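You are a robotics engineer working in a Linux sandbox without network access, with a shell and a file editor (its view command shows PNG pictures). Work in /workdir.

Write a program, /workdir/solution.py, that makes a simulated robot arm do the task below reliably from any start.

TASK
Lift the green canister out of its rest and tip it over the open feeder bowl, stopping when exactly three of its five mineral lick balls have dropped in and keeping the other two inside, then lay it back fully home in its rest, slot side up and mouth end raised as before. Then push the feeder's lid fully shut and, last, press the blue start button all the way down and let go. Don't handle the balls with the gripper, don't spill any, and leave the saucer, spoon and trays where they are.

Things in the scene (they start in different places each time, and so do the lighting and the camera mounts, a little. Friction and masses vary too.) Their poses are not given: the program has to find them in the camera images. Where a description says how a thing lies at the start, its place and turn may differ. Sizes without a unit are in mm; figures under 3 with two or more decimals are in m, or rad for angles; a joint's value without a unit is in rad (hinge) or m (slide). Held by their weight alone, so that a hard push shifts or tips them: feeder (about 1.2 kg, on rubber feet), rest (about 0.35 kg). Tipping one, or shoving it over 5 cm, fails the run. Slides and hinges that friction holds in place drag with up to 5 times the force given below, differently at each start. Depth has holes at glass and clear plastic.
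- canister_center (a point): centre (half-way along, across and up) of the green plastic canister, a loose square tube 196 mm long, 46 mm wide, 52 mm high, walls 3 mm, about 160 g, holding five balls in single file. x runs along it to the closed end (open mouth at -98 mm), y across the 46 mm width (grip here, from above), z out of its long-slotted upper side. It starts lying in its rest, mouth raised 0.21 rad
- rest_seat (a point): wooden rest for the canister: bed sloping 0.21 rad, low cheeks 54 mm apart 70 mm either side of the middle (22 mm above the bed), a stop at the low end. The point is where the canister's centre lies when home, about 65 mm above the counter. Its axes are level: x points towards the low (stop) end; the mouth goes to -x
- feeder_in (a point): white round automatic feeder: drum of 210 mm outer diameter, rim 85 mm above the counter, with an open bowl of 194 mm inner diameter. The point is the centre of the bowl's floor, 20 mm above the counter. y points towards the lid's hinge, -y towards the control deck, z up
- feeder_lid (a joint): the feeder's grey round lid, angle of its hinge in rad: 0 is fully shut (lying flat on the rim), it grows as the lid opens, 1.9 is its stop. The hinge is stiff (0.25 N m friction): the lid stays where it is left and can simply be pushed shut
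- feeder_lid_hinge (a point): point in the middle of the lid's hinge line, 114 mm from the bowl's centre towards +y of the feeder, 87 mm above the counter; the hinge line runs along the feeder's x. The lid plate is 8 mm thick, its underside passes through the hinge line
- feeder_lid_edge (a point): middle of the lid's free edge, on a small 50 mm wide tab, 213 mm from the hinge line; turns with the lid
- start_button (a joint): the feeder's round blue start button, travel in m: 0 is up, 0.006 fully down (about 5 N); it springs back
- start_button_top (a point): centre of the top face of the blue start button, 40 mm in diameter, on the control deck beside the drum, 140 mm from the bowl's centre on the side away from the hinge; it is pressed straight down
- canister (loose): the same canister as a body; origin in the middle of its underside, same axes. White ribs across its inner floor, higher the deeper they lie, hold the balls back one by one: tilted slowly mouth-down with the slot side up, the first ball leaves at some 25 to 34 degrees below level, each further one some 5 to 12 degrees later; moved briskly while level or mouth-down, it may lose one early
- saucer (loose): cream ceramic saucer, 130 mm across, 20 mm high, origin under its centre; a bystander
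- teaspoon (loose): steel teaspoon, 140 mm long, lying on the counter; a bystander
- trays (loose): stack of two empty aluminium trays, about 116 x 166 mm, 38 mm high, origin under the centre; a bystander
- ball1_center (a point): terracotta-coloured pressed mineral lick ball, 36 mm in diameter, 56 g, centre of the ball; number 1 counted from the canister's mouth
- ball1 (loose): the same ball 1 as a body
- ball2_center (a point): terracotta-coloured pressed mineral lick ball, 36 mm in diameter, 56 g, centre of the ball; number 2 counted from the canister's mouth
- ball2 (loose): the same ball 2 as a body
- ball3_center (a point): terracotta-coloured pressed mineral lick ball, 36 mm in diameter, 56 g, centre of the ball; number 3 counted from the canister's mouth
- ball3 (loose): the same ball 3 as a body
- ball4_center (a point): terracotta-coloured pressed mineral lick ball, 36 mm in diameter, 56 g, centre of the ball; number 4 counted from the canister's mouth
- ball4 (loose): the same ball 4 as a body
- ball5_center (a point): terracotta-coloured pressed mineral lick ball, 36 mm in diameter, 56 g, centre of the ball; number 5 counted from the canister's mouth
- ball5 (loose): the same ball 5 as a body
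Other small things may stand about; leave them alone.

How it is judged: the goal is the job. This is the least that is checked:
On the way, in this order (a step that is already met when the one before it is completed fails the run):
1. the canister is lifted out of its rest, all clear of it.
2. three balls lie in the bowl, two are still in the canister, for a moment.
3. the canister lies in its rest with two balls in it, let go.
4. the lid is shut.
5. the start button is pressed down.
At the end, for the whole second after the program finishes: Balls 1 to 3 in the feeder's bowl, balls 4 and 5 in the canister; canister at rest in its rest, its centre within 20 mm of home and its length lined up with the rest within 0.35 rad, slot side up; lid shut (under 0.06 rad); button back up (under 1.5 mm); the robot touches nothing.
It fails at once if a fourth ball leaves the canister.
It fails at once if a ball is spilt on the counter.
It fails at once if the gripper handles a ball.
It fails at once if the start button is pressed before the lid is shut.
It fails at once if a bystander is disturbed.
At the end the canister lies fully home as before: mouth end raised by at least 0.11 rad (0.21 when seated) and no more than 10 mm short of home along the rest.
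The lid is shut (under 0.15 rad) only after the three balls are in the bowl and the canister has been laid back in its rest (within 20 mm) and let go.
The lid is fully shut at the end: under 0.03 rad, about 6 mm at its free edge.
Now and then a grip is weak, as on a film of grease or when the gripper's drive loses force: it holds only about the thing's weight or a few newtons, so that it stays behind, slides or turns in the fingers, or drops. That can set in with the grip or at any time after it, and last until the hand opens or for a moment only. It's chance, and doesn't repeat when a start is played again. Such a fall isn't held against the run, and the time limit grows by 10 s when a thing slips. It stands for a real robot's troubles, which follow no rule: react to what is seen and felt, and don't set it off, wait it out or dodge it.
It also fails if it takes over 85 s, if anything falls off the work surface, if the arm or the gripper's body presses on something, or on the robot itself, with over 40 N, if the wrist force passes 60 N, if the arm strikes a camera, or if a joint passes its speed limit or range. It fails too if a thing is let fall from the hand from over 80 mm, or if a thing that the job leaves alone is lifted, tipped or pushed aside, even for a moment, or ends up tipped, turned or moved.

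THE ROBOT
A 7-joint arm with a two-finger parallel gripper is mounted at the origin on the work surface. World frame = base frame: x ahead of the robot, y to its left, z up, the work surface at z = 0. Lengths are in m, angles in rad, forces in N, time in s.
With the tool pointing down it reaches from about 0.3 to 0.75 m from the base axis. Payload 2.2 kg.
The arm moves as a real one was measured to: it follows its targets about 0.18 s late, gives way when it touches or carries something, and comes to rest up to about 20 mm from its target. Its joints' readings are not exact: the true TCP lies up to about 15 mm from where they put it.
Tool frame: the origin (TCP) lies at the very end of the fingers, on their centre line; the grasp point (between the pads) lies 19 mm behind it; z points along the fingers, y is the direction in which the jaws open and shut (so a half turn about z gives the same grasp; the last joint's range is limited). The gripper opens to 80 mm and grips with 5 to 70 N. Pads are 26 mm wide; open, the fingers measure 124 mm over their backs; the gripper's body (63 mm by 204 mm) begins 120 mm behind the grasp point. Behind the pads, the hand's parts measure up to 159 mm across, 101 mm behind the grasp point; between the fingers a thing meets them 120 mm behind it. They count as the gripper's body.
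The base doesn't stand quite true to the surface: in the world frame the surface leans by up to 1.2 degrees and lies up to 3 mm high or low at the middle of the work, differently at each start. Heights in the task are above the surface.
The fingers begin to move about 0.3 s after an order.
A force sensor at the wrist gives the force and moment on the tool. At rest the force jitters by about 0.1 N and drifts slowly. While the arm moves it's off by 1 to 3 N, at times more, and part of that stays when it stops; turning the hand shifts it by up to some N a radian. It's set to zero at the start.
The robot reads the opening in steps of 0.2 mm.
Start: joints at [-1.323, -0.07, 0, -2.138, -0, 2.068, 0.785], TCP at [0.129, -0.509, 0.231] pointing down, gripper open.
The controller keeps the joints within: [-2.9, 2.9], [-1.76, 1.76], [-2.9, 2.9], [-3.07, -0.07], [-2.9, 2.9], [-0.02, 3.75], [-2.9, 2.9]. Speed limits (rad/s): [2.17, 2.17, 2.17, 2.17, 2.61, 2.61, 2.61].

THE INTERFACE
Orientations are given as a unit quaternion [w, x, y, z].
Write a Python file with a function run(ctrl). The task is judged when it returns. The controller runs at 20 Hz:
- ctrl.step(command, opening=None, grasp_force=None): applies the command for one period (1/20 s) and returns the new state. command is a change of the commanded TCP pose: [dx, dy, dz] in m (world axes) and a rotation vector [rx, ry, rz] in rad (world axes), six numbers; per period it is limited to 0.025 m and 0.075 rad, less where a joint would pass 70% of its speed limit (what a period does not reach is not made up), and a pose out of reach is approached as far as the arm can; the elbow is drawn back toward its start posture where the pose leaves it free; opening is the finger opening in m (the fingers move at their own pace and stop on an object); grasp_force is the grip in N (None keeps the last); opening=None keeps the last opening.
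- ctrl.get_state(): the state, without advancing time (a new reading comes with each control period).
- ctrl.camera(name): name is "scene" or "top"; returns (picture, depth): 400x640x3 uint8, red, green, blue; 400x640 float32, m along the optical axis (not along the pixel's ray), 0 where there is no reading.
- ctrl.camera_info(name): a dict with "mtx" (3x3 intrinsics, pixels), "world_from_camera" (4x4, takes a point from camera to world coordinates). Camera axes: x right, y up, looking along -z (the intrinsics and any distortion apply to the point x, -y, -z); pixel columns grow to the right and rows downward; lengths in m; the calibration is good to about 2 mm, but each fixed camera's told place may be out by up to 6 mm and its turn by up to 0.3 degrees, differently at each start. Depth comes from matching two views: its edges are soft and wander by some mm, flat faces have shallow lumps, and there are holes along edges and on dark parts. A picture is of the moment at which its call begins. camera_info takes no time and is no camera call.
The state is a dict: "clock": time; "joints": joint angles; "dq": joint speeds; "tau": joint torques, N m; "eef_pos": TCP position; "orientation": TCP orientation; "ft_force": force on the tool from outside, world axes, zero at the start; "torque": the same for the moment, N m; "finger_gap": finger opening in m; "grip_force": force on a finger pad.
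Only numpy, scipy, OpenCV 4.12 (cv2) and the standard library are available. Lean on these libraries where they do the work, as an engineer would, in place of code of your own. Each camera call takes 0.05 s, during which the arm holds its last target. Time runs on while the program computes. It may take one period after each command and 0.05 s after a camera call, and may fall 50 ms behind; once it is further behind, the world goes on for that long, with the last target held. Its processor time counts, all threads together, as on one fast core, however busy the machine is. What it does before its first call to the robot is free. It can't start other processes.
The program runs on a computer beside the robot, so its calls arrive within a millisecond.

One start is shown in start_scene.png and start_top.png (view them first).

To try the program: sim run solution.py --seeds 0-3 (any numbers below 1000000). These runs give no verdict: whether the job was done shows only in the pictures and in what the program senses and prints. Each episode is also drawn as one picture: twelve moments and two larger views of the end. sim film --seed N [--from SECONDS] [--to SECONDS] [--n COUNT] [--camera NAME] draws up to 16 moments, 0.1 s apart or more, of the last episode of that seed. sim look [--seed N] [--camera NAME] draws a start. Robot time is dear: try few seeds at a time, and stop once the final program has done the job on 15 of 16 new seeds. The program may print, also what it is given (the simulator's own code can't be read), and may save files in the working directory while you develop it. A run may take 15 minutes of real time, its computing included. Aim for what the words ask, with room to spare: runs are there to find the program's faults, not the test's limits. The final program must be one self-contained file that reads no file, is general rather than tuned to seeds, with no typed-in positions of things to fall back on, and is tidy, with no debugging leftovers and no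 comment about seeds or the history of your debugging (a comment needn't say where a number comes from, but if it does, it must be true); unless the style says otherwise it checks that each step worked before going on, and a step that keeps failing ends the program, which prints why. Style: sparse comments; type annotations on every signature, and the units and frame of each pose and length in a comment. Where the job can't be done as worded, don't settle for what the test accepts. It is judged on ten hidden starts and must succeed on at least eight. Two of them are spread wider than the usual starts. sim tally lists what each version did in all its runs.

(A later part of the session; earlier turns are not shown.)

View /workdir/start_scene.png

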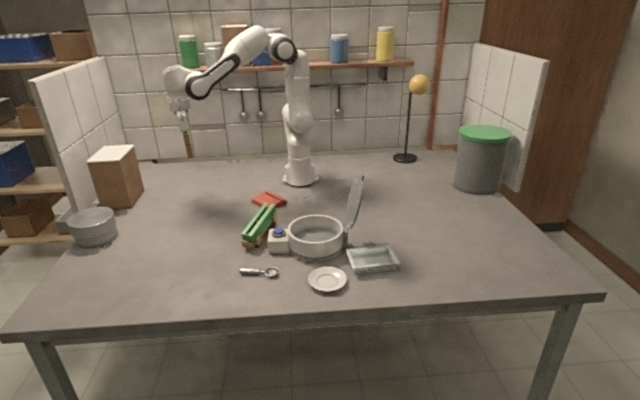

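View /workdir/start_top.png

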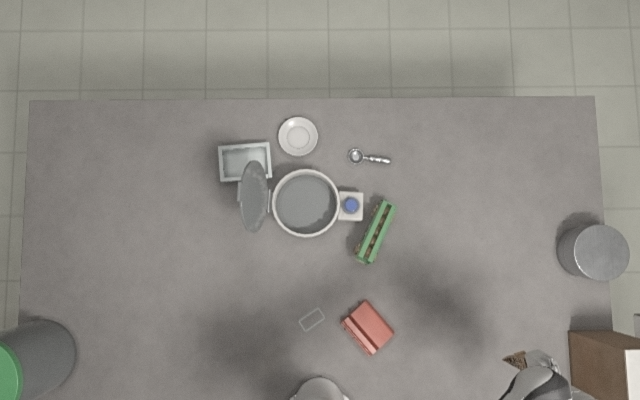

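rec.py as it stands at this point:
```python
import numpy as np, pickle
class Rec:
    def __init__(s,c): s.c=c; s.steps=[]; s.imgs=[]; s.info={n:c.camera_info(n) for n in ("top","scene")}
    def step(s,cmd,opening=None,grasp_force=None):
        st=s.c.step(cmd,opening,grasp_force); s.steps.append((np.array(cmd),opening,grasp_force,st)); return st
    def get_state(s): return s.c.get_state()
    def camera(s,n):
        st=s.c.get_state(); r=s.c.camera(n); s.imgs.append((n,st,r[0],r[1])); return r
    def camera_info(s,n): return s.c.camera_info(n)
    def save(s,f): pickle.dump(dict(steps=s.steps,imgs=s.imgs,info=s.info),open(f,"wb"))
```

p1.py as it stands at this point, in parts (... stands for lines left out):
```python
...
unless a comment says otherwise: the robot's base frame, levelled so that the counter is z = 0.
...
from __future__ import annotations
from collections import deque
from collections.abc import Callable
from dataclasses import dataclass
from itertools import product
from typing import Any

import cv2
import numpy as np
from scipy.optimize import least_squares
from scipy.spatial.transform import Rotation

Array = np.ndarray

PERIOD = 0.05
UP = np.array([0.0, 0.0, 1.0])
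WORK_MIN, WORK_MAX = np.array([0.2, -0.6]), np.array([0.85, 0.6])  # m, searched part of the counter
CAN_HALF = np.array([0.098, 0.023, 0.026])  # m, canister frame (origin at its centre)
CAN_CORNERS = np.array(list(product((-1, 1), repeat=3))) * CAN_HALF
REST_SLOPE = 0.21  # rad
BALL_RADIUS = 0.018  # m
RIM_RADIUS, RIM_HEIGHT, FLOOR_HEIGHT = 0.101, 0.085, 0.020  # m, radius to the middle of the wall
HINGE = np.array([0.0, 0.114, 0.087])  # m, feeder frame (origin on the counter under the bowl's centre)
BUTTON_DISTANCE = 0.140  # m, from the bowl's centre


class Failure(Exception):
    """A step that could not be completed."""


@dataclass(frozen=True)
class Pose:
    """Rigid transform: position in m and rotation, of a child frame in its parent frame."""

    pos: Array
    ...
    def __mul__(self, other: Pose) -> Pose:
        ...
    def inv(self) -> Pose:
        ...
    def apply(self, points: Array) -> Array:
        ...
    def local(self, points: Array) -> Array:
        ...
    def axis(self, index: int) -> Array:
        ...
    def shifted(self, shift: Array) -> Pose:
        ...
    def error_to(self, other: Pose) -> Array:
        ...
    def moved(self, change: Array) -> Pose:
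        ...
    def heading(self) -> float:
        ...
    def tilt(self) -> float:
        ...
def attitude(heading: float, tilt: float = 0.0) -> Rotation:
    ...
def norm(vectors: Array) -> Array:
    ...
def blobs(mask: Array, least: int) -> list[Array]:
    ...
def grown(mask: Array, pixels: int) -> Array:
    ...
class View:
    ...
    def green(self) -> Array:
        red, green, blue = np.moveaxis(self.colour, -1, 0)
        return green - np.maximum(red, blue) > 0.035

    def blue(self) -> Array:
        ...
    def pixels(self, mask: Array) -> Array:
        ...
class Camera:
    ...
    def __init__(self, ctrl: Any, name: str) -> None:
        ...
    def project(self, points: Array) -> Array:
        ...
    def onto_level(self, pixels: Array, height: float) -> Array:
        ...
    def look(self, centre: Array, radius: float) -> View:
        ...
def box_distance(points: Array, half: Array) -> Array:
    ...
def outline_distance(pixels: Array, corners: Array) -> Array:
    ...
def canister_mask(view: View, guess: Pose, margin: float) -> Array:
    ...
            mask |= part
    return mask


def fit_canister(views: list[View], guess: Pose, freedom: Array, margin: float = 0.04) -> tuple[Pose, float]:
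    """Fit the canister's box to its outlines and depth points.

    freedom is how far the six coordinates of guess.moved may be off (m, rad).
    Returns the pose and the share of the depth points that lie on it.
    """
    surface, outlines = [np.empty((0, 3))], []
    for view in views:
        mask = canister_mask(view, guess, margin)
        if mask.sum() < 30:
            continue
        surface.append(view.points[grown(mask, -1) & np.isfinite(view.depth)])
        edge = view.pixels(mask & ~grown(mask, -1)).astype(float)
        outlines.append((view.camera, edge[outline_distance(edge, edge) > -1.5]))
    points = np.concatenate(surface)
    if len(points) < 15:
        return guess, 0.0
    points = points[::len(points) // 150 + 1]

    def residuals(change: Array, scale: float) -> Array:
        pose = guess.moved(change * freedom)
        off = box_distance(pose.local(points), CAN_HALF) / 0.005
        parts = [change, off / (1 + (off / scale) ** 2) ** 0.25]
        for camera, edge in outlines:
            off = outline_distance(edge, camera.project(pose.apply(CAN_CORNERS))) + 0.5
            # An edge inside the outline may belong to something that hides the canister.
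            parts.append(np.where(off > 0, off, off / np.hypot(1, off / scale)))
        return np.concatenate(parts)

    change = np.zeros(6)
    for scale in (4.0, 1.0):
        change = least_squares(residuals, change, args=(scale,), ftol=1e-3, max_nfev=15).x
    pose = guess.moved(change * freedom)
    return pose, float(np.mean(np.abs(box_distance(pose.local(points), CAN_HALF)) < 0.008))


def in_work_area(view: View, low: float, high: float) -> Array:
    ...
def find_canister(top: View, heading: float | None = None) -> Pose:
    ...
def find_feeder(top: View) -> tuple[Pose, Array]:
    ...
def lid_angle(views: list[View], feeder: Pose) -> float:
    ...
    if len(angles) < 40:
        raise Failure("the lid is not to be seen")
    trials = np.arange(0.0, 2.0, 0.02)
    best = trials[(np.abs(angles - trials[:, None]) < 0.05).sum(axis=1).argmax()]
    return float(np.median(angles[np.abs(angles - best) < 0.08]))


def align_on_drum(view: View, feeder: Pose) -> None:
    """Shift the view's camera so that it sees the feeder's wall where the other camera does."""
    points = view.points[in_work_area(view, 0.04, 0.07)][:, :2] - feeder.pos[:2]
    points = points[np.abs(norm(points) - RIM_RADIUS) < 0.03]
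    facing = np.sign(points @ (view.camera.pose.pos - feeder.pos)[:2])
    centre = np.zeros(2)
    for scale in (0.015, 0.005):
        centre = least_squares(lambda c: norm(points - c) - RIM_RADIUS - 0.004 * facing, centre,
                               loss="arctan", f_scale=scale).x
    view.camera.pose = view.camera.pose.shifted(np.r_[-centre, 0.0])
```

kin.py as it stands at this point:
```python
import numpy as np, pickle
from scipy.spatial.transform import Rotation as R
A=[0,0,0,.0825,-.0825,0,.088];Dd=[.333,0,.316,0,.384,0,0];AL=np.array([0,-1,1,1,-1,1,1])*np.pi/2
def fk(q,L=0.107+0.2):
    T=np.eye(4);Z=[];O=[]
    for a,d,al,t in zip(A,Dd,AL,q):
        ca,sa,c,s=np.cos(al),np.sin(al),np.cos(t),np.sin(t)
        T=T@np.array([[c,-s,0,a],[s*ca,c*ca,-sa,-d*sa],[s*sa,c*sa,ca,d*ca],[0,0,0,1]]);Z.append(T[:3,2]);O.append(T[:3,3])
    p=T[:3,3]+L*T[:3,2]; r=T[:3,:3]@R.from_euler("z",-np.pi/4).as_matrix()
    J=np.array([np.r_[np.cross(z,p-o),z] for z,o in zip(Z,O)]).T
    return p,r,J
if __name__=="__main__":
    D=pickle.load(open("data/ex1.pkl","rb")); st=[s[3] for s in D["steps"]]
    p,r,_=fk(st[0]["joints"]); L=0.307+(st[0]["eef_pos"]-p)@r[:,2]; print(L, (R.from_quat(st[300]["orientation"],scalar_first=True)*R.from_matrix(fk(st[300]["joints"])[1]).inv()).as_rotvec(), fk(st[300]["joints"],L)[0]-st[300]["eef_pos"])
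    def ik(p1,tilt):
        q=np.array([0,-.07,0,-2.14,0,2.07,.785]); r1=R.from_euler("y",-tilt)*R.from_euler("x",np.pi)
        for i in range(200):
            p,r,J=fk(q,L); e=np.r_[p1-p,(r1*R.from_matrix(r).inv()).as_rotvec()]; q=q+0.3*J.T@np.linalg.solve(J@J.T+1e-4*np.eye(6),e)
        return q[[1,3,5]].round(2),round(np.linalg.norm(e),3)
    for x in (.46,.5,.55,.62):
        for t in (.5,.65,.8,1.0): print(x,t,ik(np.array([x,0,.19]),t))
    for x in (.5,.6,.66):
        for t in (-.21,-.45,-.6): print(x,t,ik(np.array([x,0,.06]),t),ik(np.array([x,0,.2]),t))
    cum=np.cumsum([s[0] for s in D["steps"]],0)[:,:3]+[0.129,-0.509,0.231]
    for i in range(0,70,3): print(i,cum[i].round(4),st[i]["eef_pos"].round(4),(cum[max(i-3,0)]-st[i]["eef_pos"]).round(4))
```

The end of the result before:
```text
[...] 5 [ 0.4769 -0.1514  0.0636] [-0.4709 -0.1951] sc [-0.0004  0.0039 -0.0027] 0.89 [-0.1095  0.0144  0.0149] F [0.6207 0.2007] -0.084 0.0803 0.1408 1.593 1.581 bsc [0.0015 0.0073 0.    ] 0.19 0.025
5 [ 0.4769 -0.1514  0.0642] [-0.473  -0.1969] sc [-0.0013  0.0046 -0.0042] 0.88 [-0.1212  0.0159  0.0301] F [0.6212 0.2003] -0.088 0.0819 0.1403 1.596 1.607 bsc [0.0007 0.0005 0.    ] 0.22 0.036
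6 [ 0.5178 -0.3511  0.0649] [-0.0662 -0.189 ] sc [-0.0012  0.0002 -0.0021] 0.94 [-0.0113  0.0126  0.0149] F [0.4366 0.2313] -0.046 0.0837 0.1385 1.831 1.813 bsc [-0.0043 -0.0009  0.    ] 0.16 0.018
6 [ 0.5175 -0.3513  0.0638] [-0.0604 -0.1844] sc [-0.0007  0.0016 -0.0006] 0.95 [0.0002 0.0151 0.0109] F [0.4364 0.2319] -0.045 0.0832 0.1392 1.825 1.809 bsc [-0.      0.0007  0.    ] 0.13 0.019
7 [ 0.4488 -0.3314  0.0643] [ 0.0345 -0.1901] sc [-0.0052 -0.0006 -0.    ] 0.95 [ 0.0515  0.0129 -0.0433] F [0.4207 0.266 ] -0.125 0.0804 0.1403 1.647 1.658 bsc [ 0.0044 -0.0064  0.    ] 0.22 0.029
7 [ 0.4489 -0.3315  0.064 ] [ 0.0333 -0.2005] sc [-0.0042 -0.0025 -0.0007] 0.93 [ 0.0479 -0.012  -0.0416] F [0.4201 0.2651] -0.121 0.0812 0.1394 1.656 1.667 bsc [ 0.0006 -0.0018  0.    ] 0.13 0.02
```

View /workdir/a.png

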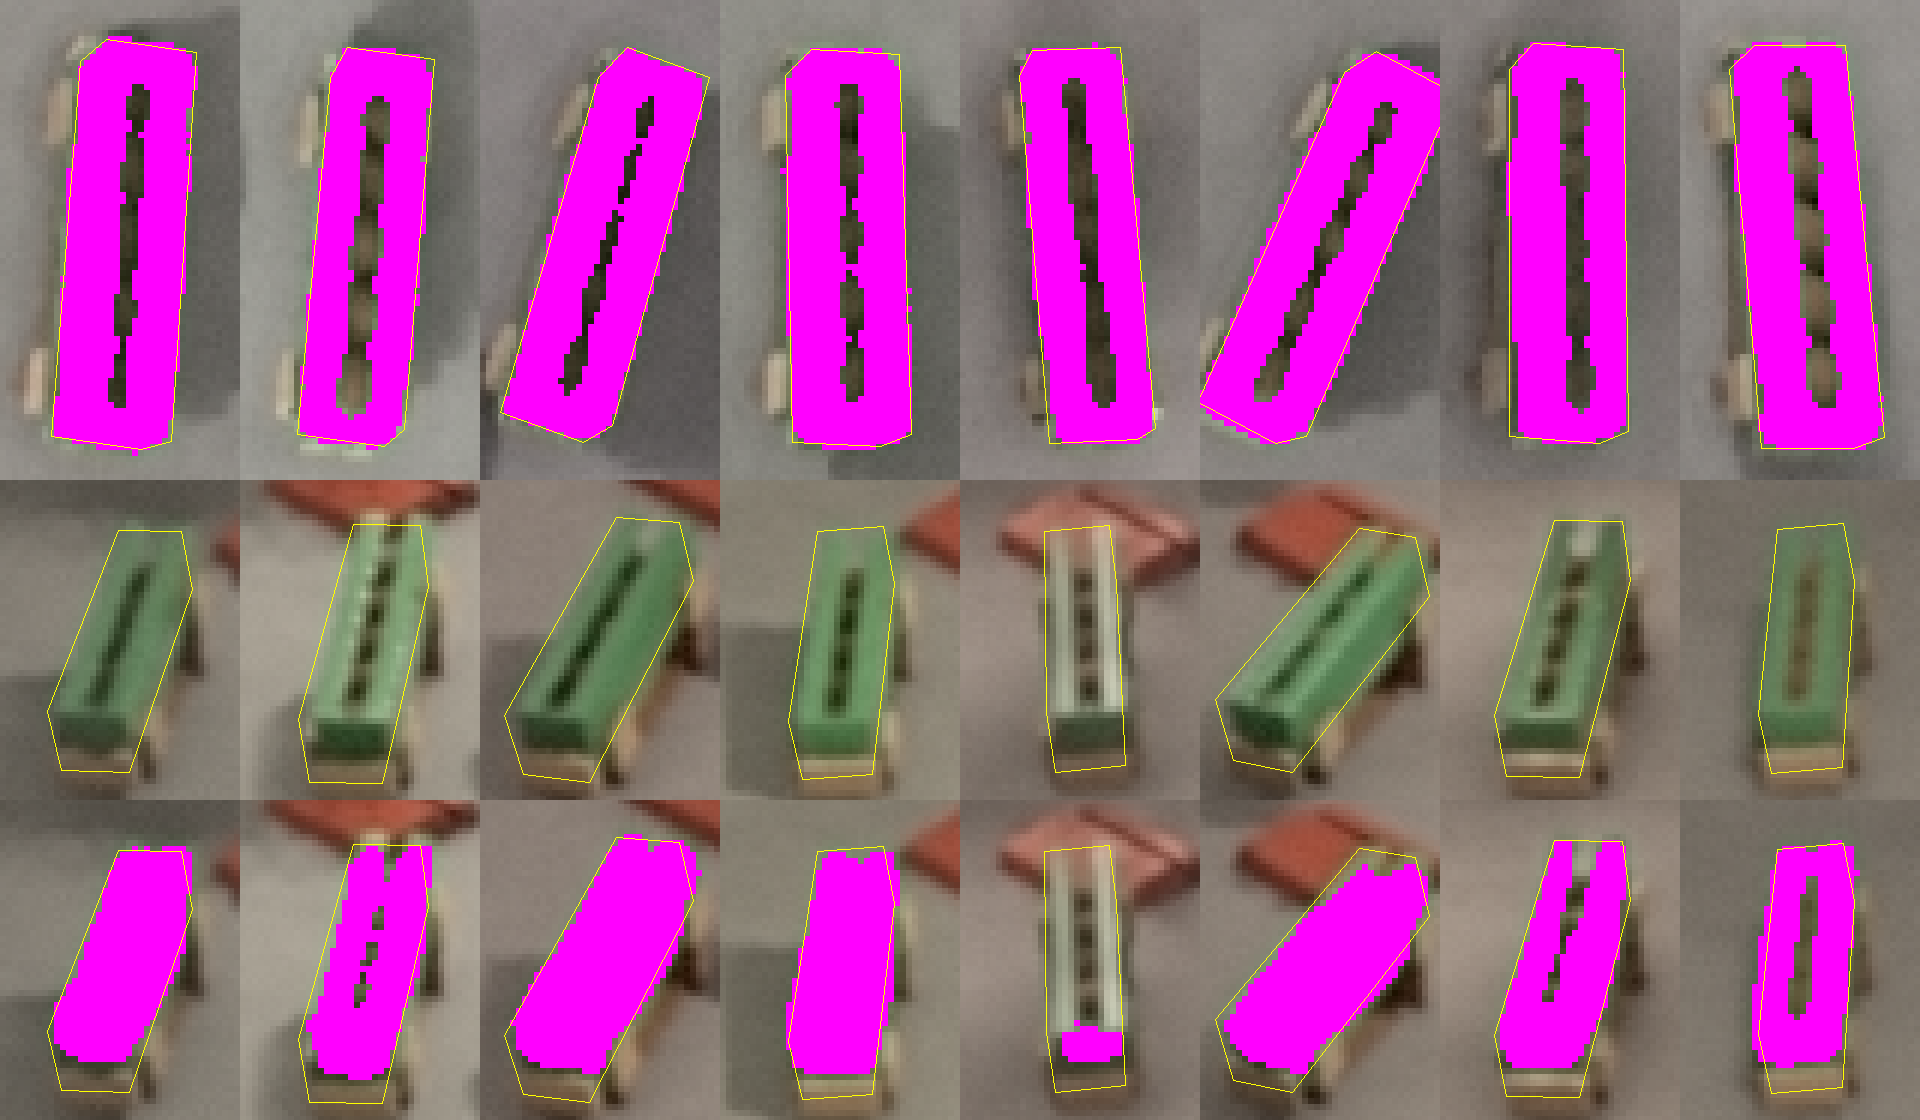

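```bash
cd /workdir; python3 - <<'E'
s=open("p1.py").read()
s=s[:s.index("\n\ndef align_on_drum")]
s=s.replace("""        return green - np.maximum(red, blue) > 0.035
""","""        excess = green - np.maximum(red, (red + blue) / 2)
        peak = cv2.dilate(excess, np.ones((5, 5)))
        return (excess > 0.018) & (excess > 0.35 * peak) & (green > blue)
""")
s=s.replace("""    freedom is how far the six coordinates of guess.moved may be off (m, rad).
""","""    freedom is how far the guess may be off along and about its heading, its left and up (m, rad).
""")
s=s.replace("""    def residuals(change: Array, scale: float) -> Array:
        pose = guess.moved(change * freedom)
""","""    axes = np.kron(np.eye(2), attitude(guess.heading).as_matrix()) * freedom

    def residuals(change: Array, scale: float) -> Array:
        pose = guess.moved(axes @ change)
""").replace("pose = guess.moved(change * freedom)","pose = guess.moved(axes @ change)")
s=s.replace("from scipy.optimize","from scipy.interpolate import PchipInterpolator\nfrom scipy.optimize")
s+='''

def hand_parts(gap: float) -> list[Array]:
    """Corners of the hand's body and of its two wedge-shaped fingers; m, tool frame."""
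    body = np.array(list(product((-0.03, 0.03), (-0.1, 0.1), (-0.139, -0.2))))
    profile = [(0.0, 0.0), (0.003, 0.0), (0.034, -0.085), (0.037, -0.125), (0.0, -0.125)]
    return [body] + [np.array([(x, side * (gap / 2 + y), z) for x in (-0.013, 0.013) for y, z in profile])
                     for side in (-1, 1)]


def hand_shift(view: View, tool: Pose, gap: float) -> Array | None:
    """How far the hand is seen from the given tool pose (m), or None if it isn't recognised."""
    zoom, search = 4, 32  # subpixels per pixel, subpixels searched each way
    local = tool.local(view.points)
    seen = np.all((local > [-0.07, -0.14, -0.26]) & (local < [0.07, 0.14, 0.025]), axis=-1)
    seen = np.where(np.isnan(view.depth), 0.4, seen).astype(np.float32)
    seen = cv2.resize(seen, None, fx=zoom, fy=zoom)
    model, weight = np.zeros_like(seen), np.zeros_like(seen)
    surround = np.array(list(product((-0.01, 0.01), (-0.125, 0.125), (-0.18, 0.0))))
    for image, part in [(model, part) for part in hand_parts(gap)] + [(weight, surround)]:
        corners = (view.camera.project(tool.apply(part)) - view.corner + 0.5) * zoom - 0.5
        cv2.fillConvexPoly(image, cv2.convexHull(np.round(corners).astype(np.int32)), 1.0)
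    template = ((2 * model - 1) * weight)[search:-search, search:-search]
    _, score, _, place = cv2.minMaxLoc(cv2.matchTemplate(seen, template, cv2.TM_CCORR))
    middle = view.camera.pose.local(tool.apply(np.array([0.0, 0.0, -0.12])))
    shift = view.camera.pose.rot.apply(np.r_[(np.array(place) - search) / zoom / view.camera.focal * middle[2], 0])

    # The flat side of the body gives the distance from the camera.
    local = tool.shifted(shift).local(view.points)
    side = local[np.all((local > [-0.07, -0.08, -0.185]) & (local < [0.07, 0.08, -0.15]), axis=-1), 0]
    if len(side) < 50 or score < 0.55 * np.sum(template > 0):
        return None
    ray = view.camera.pose.rot.apply(middle)
    slope = ray @ tool.axis(0)
    return shift + ray * (np.median(side) + np.sign(slope) * HAND_HALF_THICKNESS) / slope


def tool_attitude(heading: float, tilt: float) -> Rotation:
    """Pointing down, then tilted so that the fingertips lead towards the heading."""
    return attitude(heading, tilt) * Rotation.from_euler("x", np.pi)


class Arm:
    """Moves the tool in the counter frame and trims away the arm's tracking error."""

    def __init__(self, ctrl: Any, levelling: Pose) -> None:
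        self.ctrl = ctrl
        self.levelling = levelling  # base frame in the counter frame
        self.offset = np.zeros(3)  # m, where the cameras see the tool minus where the joints put it
        self.state = ctrl.get_state()
        self.goal = self.sent = self.tool
        self.goals = deque([self.goal] * 4, maxlen=4)  # the arm follows this many periods late
        self.trim = np.zeros(6)  # m and rad
        self.forces = deque([np.zeros(3)] * 3, maxlen=3)
        self.opening, self.squeeze = OPEN, GRIP_FORCE

    @property
    def tool(self) -> Pose:
        """The tool's pose by the joints' readings."""
        turn = Rotation.from_quat(self.state["orientation"], scalar_first=True)
        return self.levelling * Pose(np.asarray(self.state["eef_pos"]), turn)

    @property
    def force(self) -> Array:
        return np.mean(self.forces, axis=0)

    @property
    def gap(self) -> float:
        return self.state["finger_gap"]

    def step(self, goal: Pose, trimming: bool = True) -> None:
        if trimming:
            self.trim = np.clip(self.trim + 0.1 * self.tool.error_to(self.goals[0]), -MAX_TRIM, MAX_TRIM)
        self.goal = goal
        self.goals.append(goal)
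        change = self.sent.error_to(goal.moved(self.trim))
        change /= max(1.0, norm(change[:3]) / 0.024, norm(change[3:]) / 0.07)
        self.sent = self.sent.moved(change)
        command = self.levelling.rot.inv().apply(change.reshape(2, 3)).ravel()
        self.state = self.ctrl.step(command, self.opening, self.squeeze)
        self.forces.append(np.asarray(self.state["ft_force"]))

    def wait(self, seconds: float, trimming: bool = True) -> None:
        for _ in range(round(seconds / PERIOD)):
            self.step(self.goal, trimming)

    def path(self, waypoints: list[Pose], speed: float) -> list[Pose]:
        """One goal per period along a smooth curve; speed is the mean in m/s, a radian counting as 0.4 m."""
        knots = np.array([self.goal.error_to(pose) for pose in [self.goal, *waypoints]])
        legs = np.diff(knots, axis=0)
        lengths = np.r_[0.0, np.cumsum(np.maximum(norm(legs[:, :3]), 0.4 * norm(legs[:, 3:])) + 1e-6)]
        duration = max(lengths[-1] / speed, np.sqrt(6 * lengths[-1] / MAX_ACCELERATION))
        phase = np.linspace(0.0, 1.0, int(duration / PERIOD) + 2)[1:]
        curve = PchipInterpolator(lengths, knots)(lengths[-1] * phase ** 2 * (3 - 2 * phase))
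        return [self.goal.moved(change) for change in curve]

    def move(self, waypoints: list[Pose], speed: float = 0.25, watch: Callable[[], None] | None = None) -> None:
        for goal in self.path(waypoints, speed):
            self.step(goal)
            if watch:
                watch()

    def settle(self, tolerance: float = 0.002) -> None:
        """Wait, for a second at most, until the tool is at its goal to within the tolerance (m)."""
        self.wait(0.2)
        for _ in range(16):
            error = self.tool.error_to(self.goal)
            if max(norm(error[:3]), 0.15 * norm(error[3:])) < tolerance:
                break
            self.step(self.goal)

    def push(self, travel: Array, speed: float, limit: float) -> bool:
        """Advance by the travel (m); True if a resisting force of limit (N) ended the move."""
        start, unloaded, direction = self.goal, self.force, travel / norm(travel)
        for share in np.linspace(0.0, 1.0, int(norm(travel) / speed / PERIOD) + 2)[1:]:
            resistance = (unloaded - self.force) @ direction
            if resistance > limit:
                return True
            self.step(start.shifted(share * travel), trimming=resistance < 1.5)
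        return False

    def set_fingers(self, opening: float) -> None:
        self.opening = opening
        self.wait(0.4, trimming=False)
        for _ in range(20):
            before = self.gap
            self.wait(0.1, trimming=False)
            if abs(self.gap - before) < 0.0005:
                break
'''
s=s.replace("\n\nclass Failure",'''
HAND_HALF_THICKNESS = 0.0315  # m, tool x
OPEN, GRIP_FORCE = 0.08, 60.0  # m, N
MAX_TRIM = np.array([0.04, 0.04, 0.04, 0.25, 0.25, 0.25])  # m and rad
MAX_ACCELERATION = 0.8  # m/s^2


class Failure''')
open("p1.py","w").write(s)
E
cat > ex2.py <<'E'
import sys; sys.path.insert(0,"/workdir")
from p1 import *
from rec import Rec
np.set_printoptions(precision=4,suppress=True,linewidth=200)
def run(c):
    c=Rec(c)
    try: go(c)
    finally: c.save("data/ex2_%d.pkl"%(c.info["top"]["world_from_camera"][0,3]*1e6))
def go(c):
    top,sc=Camera(c,"top"),Camera(c,"scene"); mid=np.array([.525,0,0])
    tv=top.look(mid,.6); can=find_canister(tv); fe,b=find_feeder(tv); lid=lid_angle([tv],fe)
    home=Pose(np.r_[can.pos[:2],.065],attitude(can.heading,-.21))
    cs,sh=fit_canister([sc.look(home.pos,.16)],home,np.array([.02,.02,.001,.005,.005,.005]))
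    sc.pose=sc.pose.shifted(home.pos-cs.pos); print("reg",home.pos-cs.pos,sh,home.pos,home.heading,fe.pos,fe.heading,lid)
    arm=Arm(c,top.levelling)
    def log(m): print(m,round(c.get_state()["clock"],2),"err",arm.tool.error_to(arm.goal),"F",arm.force.round(1),"q",arm.state["joints"].round(2),arm.gap,round(arm.state["grip_force"],1))
    def hand():
        s=hand_shift(sc.look(arm.tool.apply(np.array([0,0,-.1])),.2),arm.tool,arm.gap); print("hand",s); return s
    grip=Pose(np.array([0,0,-.012]),tool_attitude(0,-.25)); grip=Pose(grip.axis(2)*.016,grip.rot)
    g=home*grip
    arm.move([g.shifted(UP*.11)],.3); arm.settle(); log("hover"); off=hand(); hand()
    g=g.shifted(-off); arm.move([g.shifted(UP*.06),g],.15); arm.settle(); log("down"); hand()
    arm.set_fingers(0); log("closed"); gt=arm.tool; held=gt.inv()*home
    def look(m):
        p=arm.tool*held; f,sh=fit_canister([sc.look(p.pos,.17),top.look(p.pos,.17)],p,np.array([.02,.02,.02,.02,.2,.02])); print(m,p.error_to(f),sh); return f
    look("gripped")
    at=lambda p: p*held.inv()
    arm.move([gt.shifted(home.axis(2)*.045)],.1); arm.settle(); log("lifted"); look("lifted"); hand()
    def pour(t,z=.10):
        r=attitude(fe.heading,t); return at(Pose(fe.apply(np.array([.01,-.025,z]))+r.apply([.098,0,.026]),r))
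    arm.move([at(Pose(home.pos+UP*.1,attitude(home.heading,-.1))),pour(.1,.135),pour(.33)],.18); arm.settle(); log("bowl"); f=look("bowl"); hand(); held0=held; held=arm.tool.inv()*f
    arm.move([pour(.33)]); 
    t=.33;k=0
    while t<1.02:
        t+=.005; arm.step(pour(t)); k+=1; c.camera("scene" if k%2 else "top")
    log("poured"); look("poured"); hand()
    arm.move([pour(.33),pour(.1,.135),at(Pose(home.pos+UP*.1,attitude(home.heading,-.1))),gt.shifted(home.axis(2)*.045-home.axis(0)*.006)],.2); held=held0
    arm.settle(); log("above"); look("above"); hand()
    print(arm.push(-home.axis(2)*.06,.03,6)); log("contact"); print(gt.error_to(arm.tool)); look("contact")
    arm.push(home.axis(0)*.012,.015,10); arm.wait(.3,False); log("slid"); print(gt.error_to(arm.tool))
    arm.set_fingers(.08); log("open")
    r=tool_attitude(fe.heading,.3)
    arc=lambda a,rad=.175: Pose(fe.apply(HINGE+rad*np.array([0,-np.cos(a),np.sin(a)])),r)
    arm.move([arm.goal.shifted(UP*.07)]); arm.opening=0
    a=arc(lid+.36); hi=Pose(np.r_[a.pos[:2],.34],r)
    arm.move([Pose(fe.apply(np.array([0,.05,.34])),r),hi,a],.3); arm.settle(); log("behind"); hand()
    cn=find_canister(top.look(mid,.6)); print("placed",home.error_to(cn))
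    arm.move([arc(x) for x in np.linspace(lid+.3,.22,12)],.09); log("arc")
    print(arm.push(-UP*.07,.02,14)); arm.wait(.3,False); log("lid"); print(fe.local(arm.tool.pos),lid_angle([sc.look(fe.pos,.3)],fe)); hand()
    h=Pose(b+UP*.06,r); arm.move([arm.goal.shifted(UP*.04),h]); arm.settle(); off=hand(); print(lid_angle([sc.look(fe.pos,.3)],fe))
    arm.move([h.shifted(-off-UP*.04+fe.axis(0)*.008)]); arm.settle(); log("overbutton")
    print(arm.push(-UP*.06,.015,14)); arm.wait(.3,False); log("button"); print(arm.tool.pos+off-b); hand()
    arm.move([h.shifted(UP*.05)]); arm.wait(.3); print(lid_angle([sc.look(fe.pos,.3)],fe)); top.look(mid,.6)
E
OMP_NUM_THREADS=1 python3 - <<'E'
from p1 import *
import pickle
np.set_printoptions(precision=4,suppress=True,linewidth=200)
D=pickle.load(open("data/ex1.pkl","rb"))
class F:
    def camera_info(s,n): return D["info"][n]
    def camera(s,n): return D["imgs"][s.k][2:]
c=F(); c.k=1; sc=Camera(c,"scene")
for c.k in (3,5,7,9,11):
    st=D["imgs"][c.k][1]; t=sc.levelling*Pose(st["eef_pos"],Rotation.from_quat(st["orientation"],scalar_first=True))
    print(hand_shift(sc.look(t.apply(np.array([0,0,-.1])),.2),t,st["finger_gap"]))
E
sim run ex2.py --seeds 0
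```

```text
[-0.0157  0.0074  0.0038]
[-0.0165  0.0101  0.0028]
[-0.0166  0.0085  0.0063]
None
[-0.0265 -0.0003  0.0069]
seed 0: stopped at 55.95 s: the program stopped with an error, or used up its computing time (55.95 s)
  peaks (forces smoothed over 0.04 s; joint_speed as a share of its limit): {'wrist_N': 22.8, 'joint_speed': 0.68}
  printed:
    Traceback (most recent call last):
      File "/workdir/ex2.py", line 8, in run
        finally: c.save("data/ex2_%d.pkl"%(c.info["top"]["world_from_camera"][0,3]*1e6))
                 ~~~~~~^^^^^^^^^^^^^^^^^^^^^^^^^^^^^^^^^^^^^^^^^^^^^^^^^^^^^^^^^^^^^^^^^
      File "/workdir/rec.py", line 10, in save
        def save(s,f): pickle.dump(dict(steps=s.steps,imgs=s.imgs,info=s.info),open(f,"wb"))
                       ~~~~~~~~~~~^^^^^^^^^^^^^^^^^^^^^^^^^^^^^^^^^^^^^^^^^^^^^^^^^^^^^^^^^^
    OSError: [Errno 27] File too large
    reg [ 0.0167 -0.0014  0.0002] 0.7304964539007093 [ 0.457  -0.2748  0.065 ] -0.14651730529060936 [0.4993 0.2199 0.    ] -0.20777748479233615 1.78771144635374
    hover 3.15 err [-0.0057  0.0046 -0.0016  0.003  -0.007  -0.0046] F [-1.3 -0.7  0.5] q [-0.63  0.45  0.19 -1.6  -0.21  1.59  0.54] 0.079968 0.0
    hand [ 0.0012  0.0085 -0.0007]
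    hand [ 0.0003  0.0085 -0.0001]
    down 5.2 err [-0.0026  0.0013  0.0026  0.0035  0.0064  0.0003] F [-2.4 -1.   0.2] q [-0.53  0.57  0.05 -1.72 -0.17  1.84  0.53] 0.079968 0.0
    hand [-0.0033  0.0043 -0.0018]
    closed 6.05 err [-0.0028  0.0017  0.0014  0.0088  0.0059  0.0074] F [-0.3 -1.3 -0.9] q [-0.51  0.56  0.02 -1.72 -0.16  1.84  0.53] 0.0441 59.6
    gripped [ 0.0064 -0.0008 -0.0036 -0.0002  0.0098  0.0106] 0.7857142857142857
    lifted 7.75 err [-0.001   0.0004 -0.0041  0.0013  0.0029  0.0002] F [-1.5 -0.5 -4.3] q [-0.48  0.52 -0.   -1.65 -0.14  1.74  0.51] 0.0441 59.6
    lifted [ 0.0045 -0.0003 -0.0024 -0.006   0.0024  0.0214] 0.824
    hand [-0.0022  0.0059 -0.0055]
    bowl 12.35 err [ 0.0068  0.0045 -0.0024  0.0117  0.0083  0.005 ] F [-1.8 -0.1 -5.1] q [ 0.18  0.19  0.11 -2.06 -0.09  2.32  1.35] 0.0441 59.6
    bowl [-0.0014 -0.0019 -0.0041  0.0005  0.006  -0.    ] 0.9541284403669725
    hand [-0.0031  0.0063 -0.0056]
    poured 26.5 err [-0.0013 -0.0024  0.0001 -0.0133 -0.0149 -0.0077] F [-1.3 -1.  -3.2] q [ 0.18 -0.17  0.18 -2.55 -1.34  2.79  2.59] 0.043904 60.1
    poured [-0.0081 -0.0011 -0.0021 -0.01    0.0455 -0.0434] 0.8320610687022901
    hand [-0.0092  0.0044 -0.0028]
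    above 32.15 err [-0.0062  0.0037 -0.0004  0.001  -0.002   0.0004] F [-1.8 -0.5 -1.2] q [-0.37  0.54 -0.13 -1.64 -0.08  1.74  0.47] 0.043904 60.1
    above [ 0.0083  0.0032  0.0074  0.0185  0.145  -0.0074] 0.863013698630137
    hand [-0.0034  0.0068 -0.0039]
    False
    contact 34.3 err [-0.001  -0.0009 -0.0156  0.0028  0.0027 -0.0008] F [-1.8  0.2  5.6] q [-0.4   0.54 -0.1  -1.76 -0.1   1.86  0.49] 0.043904 60.1
    [-0.0079  0.0022  0.0021 -0.0028 -0.0027  0.0008]
    contact [0.0096 0.0023 0.0049 0.0198 0.0696 0.0043] 0.75
    slid 35.5 err [ 0.0103 -0.0026 -0.0177  0.007   0.0007 -0.0018] F [-6.4  2.  18.2] q [-0.41  0.54 -0.09 -1.76 -0.11  1.86  0.5 ] 0.043904 60.1
    [-0.0076  0.0022  0.0018 -0.007  -0.0007  0.0018]
    open 36.4 err [ 0.0065 -0.0002  0.0117  0.0044 -0.0032 -0.0049] F [-2.1 -0.8  0.2] q [-0.42  0.6  -0.08 -1.74 -0.11  1.9   0.5 ] 0.079968 0.0
    behind 41.05 err [-0.0014  0.002  -0.0038  0.0031  0.018   0.0166] F [-1.6 -0.1  0.6] q [ 0.43  0.27  0.35 -1.75 -0.42  2.15  1.98] 0.000392 0.6
    hand None
    placed [-0.0097  0.005   0.0042  0.0603 -0.0494 -0.0213]
    arc 44.9 err [ 0.0044  0.0042  0.0018  0.0081 -0.0112 -0.0143] F [-2.9  1.7  2.2] q [ 0.36 -0.12 -0.   -2.58 -0.33  2.68  1.62] 0.000392 1.5
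    True
    lid 47.45 err [-0.0019  0.003  -0.0196  0.0111  0.0217  0.0021] F [-11.9  -4.2  19.7] q [ 0.33 -0.06  0.02 -2.59 -0.46  2.77  1.74] 0.000392 10.0
    [ 0.0025 -0.0593  0.1004] 0.035039025277641286
    hand None
    hand [-0.0008  0.0052 -0.0069]
    0.030762287528746296
    overbutton 51.2 err [-0.0031 -0.0005  0.0036  0.0012 -0.0057 -0.0065] F [-2.  -0.8 -0.8] q [ 0.17 -0.15 -0.   -2.68 -0.29  2.8   1.42] 0.000392 0.0
    True
    button 54.5 err [ 0.0006  0.0005 -0.0167  0.0128  0.0214  0.0004] F [-10.8  -0.3  15.4] q [ 0.09 -0.09  0.06 -2.72 -0.44  2.9   1.56] 0.000392 7.8
    [ 0.0072 -0.0022 -0.0078]
    hand None
    0.023077970198912286
seed 0 drawn, picture: /workdir/pics/film_10_0.png
1 run
```

```bash
cd /workdir; ls -la data; df -h . | tail -1; sim film --seed 0 --from 12 --to 27 --n 16 --camera top;  sim film --seed 0 --from 30 --to 55 --n 16
```

View /workdir/pics/film_10_0.png

```text
total 165940
drwxr-xr-x 2 agent agent     4096 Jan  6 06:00 .
drwxr-xr-x 4 agent agent     4096 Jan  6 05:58 ..
-rw-r--r-- 1 agent agent 28980634 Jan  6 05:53 ex1.pkl
-rw-r--r-- 1 agent agent 67108864 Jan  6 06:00 ex2_489735.pkl
-rw-r--r-- 1 agent agent  9185391 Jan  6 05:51 start0.npz
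-rw-r--r-- 1 agent agent  9234527 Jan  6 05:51 start1.npz
-rw-r--r-- 1 agent agent  9359245 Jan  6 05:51 start2.npz
-rw-r--r-- 1 agent agent  9191521 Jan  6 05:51 start3.npz
-rw-r--r-- 1 agent agent  9224146 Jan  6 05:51 start4.npz
-rw-r--r-- 1 agent agent  9343069 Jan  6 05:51 start5.npz
-rw-r--r-- 1 agent agent  9134530 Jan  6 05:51 start6.npz
-rw-r--r-- 1 agent agent  9131069 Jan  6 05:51 start7.npz
/dev/vda        252G  2.0G   80G   3% /
picture: /workdir/pics/part_0_0.png
picture: /workdir/pics/part_1_0.png
```

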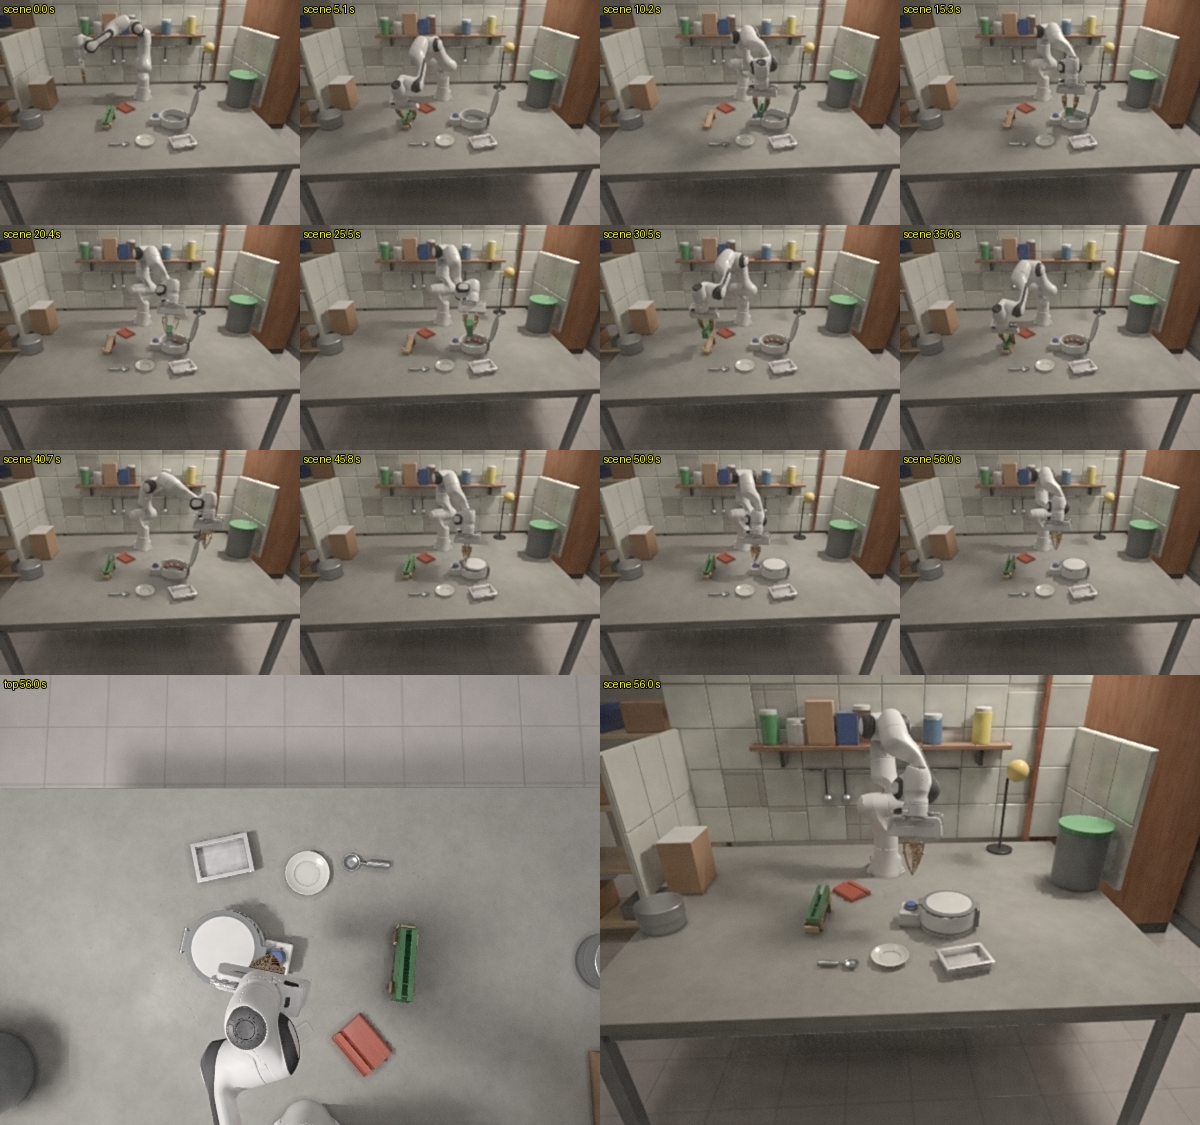

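```bash
cd /workdir; rm data/ex2_*; cat > rec.py <<'E'
import numpy as np, pickle
W=np.s_[90:340,150:500]
class Rec:
    def __init__(s,c): s.c=c; s.steps=[]; s.imgs=[]; s.info={n:c.camera_info(n) for n in ("top","scene")}
    def step(s,cmd,opening=None,grasp_force=None):
        st=s.c.step(cmd,opening,grasp_force); s.steps.append((np.array(cmd),opening,grasp_force,st)); return st
    def get_state(s): return s.c.get_state()
    def camera(s,n):
        st=s.c.get_state(); r=s.c.camera(n); w=W if len(s.imgs)>3 else np.s_[:,:]
        s.imgs.append((n,st,r[0][w].copy(),(r[1][w]*1e4).clip(0,65000).astype(np.uint16))); return r
    def camera_info(s,n): return s.c.camera_info(n)
    def save(s,f):
        pickle.dump(dict(steps=s.steps,info=s.info,n=len(s.imgs),extra=getattr(s,"extra",None)),open(f,"wb"))
        for i in range(0,len(s.imgs),100): pickle.dump(s.imgs[i:i+100],open(f+".%d"%i,"wb"))
def load(f):
    D=pickle.load(open(f,"rb")); D["imgs"]=[]
    for i in range(0,D["n"],100):
        for n,st,a,d in pickle.load(open(f+".%d"%i,"rb")):
            if a.shape[0]<400:
                A=np.zeros((400,640,3),np.uint8);B=np.zeros((400,640),np.uint16);A[W]=a;B[W]=d;a,d=A,B
            D["imgs"].append((n,st,a,d.astype(np.float32)/1e4))
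    return D
class Play:
    def __init__(s,D): s.D=D; s.k=0
    def camera_info(s,n): return s.D["info"][n]
    def camera(s,n): assert s.D["imgs"][s.k][0]==n; return s.D["imgs"][s.k][2:]
E
sim run ex2.py --seeds 4-5; ls data
```

```text
seed 4: ran (53.7 s)
  peaks (forces smoothed over 0.04 s; joint_speed as a share of its limit): {'wrist_N': 25.64, 'joint_speed': 0.67}
  printed:
    reg [0.0042 0.001  0.0011] 0.9465648854961832 [ 0.4776 -0.1553  0.065 ] 0.05482702985178789 [0.4699 0.1364 0.    ] -0.1790705368970255 1.7277041689171537
    hover 3.3 err [-0.006   0.0032 -0.002   0.0049 -0.0077 -0.005 ] F [ 2.2  0.1 -0.1] q [-0.46  0.37  0.26 -1.74 -0.22  1.62  0.59] 0.079968 0.0
    hand [-0.0102  0.0058 -0.0025]
    hand [-0.0121  0.0064 -0.0044]
    down 5.35 err [-0.0028  0.0009  0.0013  0.0034  0.006   0.0004] F [ 1.6 -0.1 -0.1] q [-0.32  0.51  0.08 -1.81 -0.18  1.86  0.59] 0.079968 0.0
    hand [-0.0169  0.0048 -0.0143]
    closed 6.2 err [-0.0026  0.0017  0.0006  0.01    0.0051  0.0092] F [3.2 0.2 0.3] q [-0.29  0.51  0.04 -1.81 -0.17  1.86  0.59] 0.0441 59.7
    gripped [ 0.0015  0.0018 -0.0001  0.0463  0.0151 -0.0145] 0.9017857142857143
    lifted 7.9 err [-0.0005  0.0001 -0.0037  0.0005  0.0028  0.0003] F [ 2.2  0.2 -4.5] q [-0.25  0.47  0.01 -1.74 -0.14  1.76  0.57] 0.0441 59.7
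    lifted [ 0.0024  0.0018 -0.0004  0.0348 -0.0251 -0.007 ] 0.9261744966442953
    hand [-0.0149  0.005  -0.0095]
    bowl 11.35 err [ 0.0072  0.002  -0.003   0.0037  0.0063  0.0075] F [ 0.8  0.1 -3.9] q [ 0.09  0.1   0.08 -2.18 -0.07  2.35  1.19] 0.0441 59.7
    bowl [-0.0096 -0.0023  0.0011 -0.0069  0.0508 -0.0167] 0.9662162162162162
    hand [-0.0174  0.0052 -0.0137]
    poured 25.75 err [ 0.0033  0.0026  0.003  -0.0034 -0.0159  0.0023] F [ 0.7 -0.1 -1.4] q [-0.49 -0.35  0.61 -2.67 -1.58  3.1   2.69] 0.043904 60.0
    poured [-0.0083 -0.0013  0.0084 -0.0522 -0.015  -0.0565] 0.918918918918919
    hand [-0.0264  0.0014 -0.006 ]
    above 30.4 err [-0.0044  0.0018  0.0023  0.003  -0.0051 -0.001 ] F [ 1.5  0.3 -1.8] q [-0.22  0.47 -0.03 -1.74 -0.14  1.76  0.56] 0.043904 60.0
    above [ 0.0075  0.0015  0.0035  0.044  -0.0344 -0.0091] 0.6929133858267716
    hand [-0.0155  0.0057 -0.013 ]
    True
    contact 32.3 err [ 0.0012 -0.0004 -0.0082  0.0015  0.0033 -0.0009] F [3.1 0.7 4.5] q [-0.22  0.48 -0.03 -1.85 -0.14  1.88  0.56] 0.043904 60.0
    [-0.0086 -0.      0.0022 -0.0015 -0.0033  0.0009]
    contact [ 0.0044  0.0025  0.0105  0.047  -0.0896 -0.0163] 0.66
    slid 33.5 err [ 0.0091  0.0006 -0.0098  0.0068  0.0046  0.0031] F [-2.2  0.5 10.8] q [-0.21  0.49 -0.04 -1.84 -0.14  1.88  0.57] 0.043904 60.0
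    [-0.0048 -0.0004  0.0012 -0.0068 -0.0046 -0.0031]
    open 34.4 err [ 0.0052  0.0004  0.0063  0.0058 -0.002  -0.001 ] F [ 1.3 -0.4 -0.4] q [-0.21  0.53 -0.04 -1.82 -0.14  1.9   0.57] 0.079968 0.0
    behind 38.4 err [-0.0005  0.001  -0.0027  0.004   0.0105  0.0014] F [1.6 0.5 0.3] q [ 0.32  0.02  0.35 -2.08 -0.31  2.27  1.82] 0.000392 0.4
    hand None
    placed [-0.0051  0.0023  0.0032  0.0667 -0.0172 -0.0249]
    arc 42.15 err [ 0.003   0.0045  0.0021  0.0057 -0.0099 -0.0052] F [-0.   2.3  3.6] q [ 0.21 -0.24 -0.03 -2.73 -0.3   2.74  1.41] 0.000392 2.1
    True
    lid 43.95 err [ 0.002   0.0045 -0.013   0.0165  0.0091 -0.0013] F [-12.2  -0.5  21.7] q [ 0.14 -0.2   0.05 -2.75 -0.35  2.81  1.47] 0.000392 10.8
    [-0.0012 -0.0615  0.1086] 0.051629739704253705
    hand None
    hand [-0.0165  0.0013 -0.012 ]
    0.045203661183331106
    overbutton 47.7 err [-0.0044  0.      0.0042  0.0009 -0.0062 -0.0001] F [ 0.7 -0.3 -0.2] q [ 0.04 -0.18 -0.05 -2.73 -0.2   2.82  1.14] 0.000392 0.0
    True
    button 50.95 err [ 0.001  -0.0005 -0.0175  0.007   0.0175 -0.0181] F [-8.2  1.5 16.3] q [-0.05 -0.14  0.04 -2.78 -0.24  2.93  1.16] 0.000392 8.3
    [ 0.0068 -0.0009 -0.0062]
    hand None
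    0.05764009750605834
seed 5: ran (56.15 s, 0.05 s of it while the program computed)
  peaks (forces smoothed over 0.04 s; joint_speed as a share of its limit): {'wrist_N': 21.21, 'joint_speed': 0.67}
  printed:
    reg [0.0035 0.0046 0.0003] 0.8739495798319328 [ 0.4776 -0.1514  0.065 ] -0.46953047609191734 [0.6208 0.2002 0.    ] -0.08410382076929603 1.5929780959348756
    hover 3.15 err [-0.0052  0.0045 -0.0017  0.0128 -0.0124  0.0011] F [ 0.4 -1.1  0.1] q [-0.58  0.38  0.27 -1.73 -0.03  1.64  0.95] 0.079968 0.0
    hand [-0.0141  0.0071 -0.0081]
    hand [-0.0136  0.0063 -0.0059]
    down 5.15 err [-0.0038  0.0013  0.0016  0.0036  0.0089  0.0003] F [ 0.5 -0.1  0.3] q [-0.47  0.53  0.14 -1.77  0.    1.85  0.91] 0.079968 0.0
    hand [-0.0167  0.0061 -0.0096]
    closed 6.0 err [-0.0026  0.0051  0.0017  0.0061  0.0084 -0.0002] F [ 0.9 -1.7 -0.6] q [-0.45  0.53  0.11 -1.77  0.01  1.85  0.9 ] 0.0441 59.7
    gripped [ 0.0022  0.0054 -0.0001  0.0031 -0.0061 -0.0026] 0.8846153846153846
    lifted 7.7 err [-0.0005  0.0003 -0.0037  0.001   0.0018 -0.0001] F [ 0.4 -1.1 -4.4] q [-0.43  0.49  0.08 -1.71  0.03  1.74  0.89] 0.0441 59.7
    lifted [ 0.0048  0.0071  0.0058  0.0296  0.0739 -0.0161] 0.859375
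    hand [-0.0122  0.0099 -0.009 ]
    bowl 12.0 err [-0.0552 -0.0093 -0.0092  0.011  -0.0271 -0.0047] F [-0.3 -1.  -4.2] q [ 0.21  1.32  0.19 -0.11 -0.21  1.48  1.09] 0.0441 59.7
    bowl [-0.007   0.0105 -0.0063 -0.0372  0.0445  0.0245] 0.7758620689655172
    hand [-0.013   0.0072 -0.0139]
    poured 26.4 err [-0.2764 -0.0028 -0.0139 -0.0019 -0.167   0.0028] F [-1.2 -0.6 -3.3] q [ 0.19  1.39  0.18 -0.1  -0.34  2.12  1.13] 0.043904 60.0
    poured [-0.002  -0.0067  0.0006  0.0133 -0.1132 -0.0195] 0.9117647058823529
    hand [-0.0136  0.0089 -0.0171]
    above 31.8 err [-0.0479  0.0015  0.0004  0.0069  0.0093 -0.0015] F [ 0.3 -1.1 -2.9] q [-0.32  0.61 -0.01 -1.52  0.08  1.68  0.89] 0.043904 60.0
    above [ 0.0046  0.0054  0.0004  0.0276  0.0197 -0.0043] 0.8872180451127819
    hand [-0.0145  0.0094 -0.0103]
    True
    contact 33.25 err [-0.0486  0.0013 -0.0085 -0.0036 -0.0078 -0.0022] F [-0.1 -0.9  4.2] q [-0.33  0.64 -0.   -1.55  0.07  1.72  0.89] 0.043904 60.0
    [0.0445 0.0008 0.0156 0.0036 0.0078 0.0022]
    contact [ 0.0037  0.0063 -0.0015  0.0232  0.0114 -0.0165] 0.8493150684931506
    slid 34.45 err [-0.0385 -0.0038 -0.0105 -0.0048 -0.0052 -0.0023] F [-1.2 -0.   7.2] q [-0.34  0.64  0.01 -1.55  0.07  1.73  0.89] 0.043904 60.0
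    [0.0449 0.0005 0.0151 0.0048 0.0052 0.0023]
    open 35.35 err [-0.0416 -0.0023  0.0042 -0.0022  0.0013 -0.0017] F [ 0.6 -1.1 -0. ] q [-0.34  0.66  0.01 -1.55  0.07  1.76  0.89] 0.079968 0.0
    behind 39.45 err [-0.0516 -0.0002 -0.0007 -0.0015  0.0027  0.0187] F [-0.8 -0.9 -0.2] q [ 0.45  0.53  0.14 -1.35 -0.28  2.11  1.57] 0.000392 0.0
    hand [-0.018   0.0077 -0.0118]
    placed [ 0.0497  0.0062  0.0168  0.0753 -0.0943 -0.0327]
    arc 42.95 err [-0.0521  0.0055 -0.0013  0.0033 -0.001   0.002 ] F [ 1.  -0.3  3.3] q [ 0.26  0.32 -0.05 -2.03 -0.12  2.63  1.19] 0.000392 1.9
    True
    lid 45.2 err [-0.0526  0.0054 -0.0208 -0.001   0.0055 -0.0013] F [-7.2 -5.7 19.5] q [ 0.26  0.35 -0.05 -2.04 -0.12  2.68  1.19] 0.000392 9.8
    [ 0.0528 -0.0577  0.1076] 0.049119378485339274
    hand None
    hand [-0.0171  0.0026 -0.0131]
    0.0455251916542367
    overbutton 48.95 err [-0.043  -0.0004  0.0028 -0.0017 -0.0012  0.0016] F [-1.  -1.1 -0.3] q [ 0.13  0.34 -0.04 -2.05 -0.04  2.69  1.  ] 0.000392 0.0
    False
    button 53.3 err [-0.046  -0.0003 -0.0009 -0.0012  0.0038 -0.0043] F [-0.1 -1.   0.7] q [ 0.13  0.45 -0.04 -2.06 -0.05  2.8   1.  ] 0.000392 0.3
    [ 0.054  -0.0004 -0.0391]
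    hand None
    0.04144168522479364
seed 4 drawn, picture: /workdir/pics/film_12_4.png
seed 5 drawn, picture: /workdir/pics/film_12_5.png
2 run
ex1.pkl
ex2_482218.pkl
ex2_482218.pkl.0
ex2_482218.pkl.100
ex2_488988.pkl
ex2_488988.pkl.0
ex2_488988.pkl.100
start0.npz
start1.npz
start2.npz
start3.npz
start4.npz
start5.npz
start6.npz
start7.npz
```

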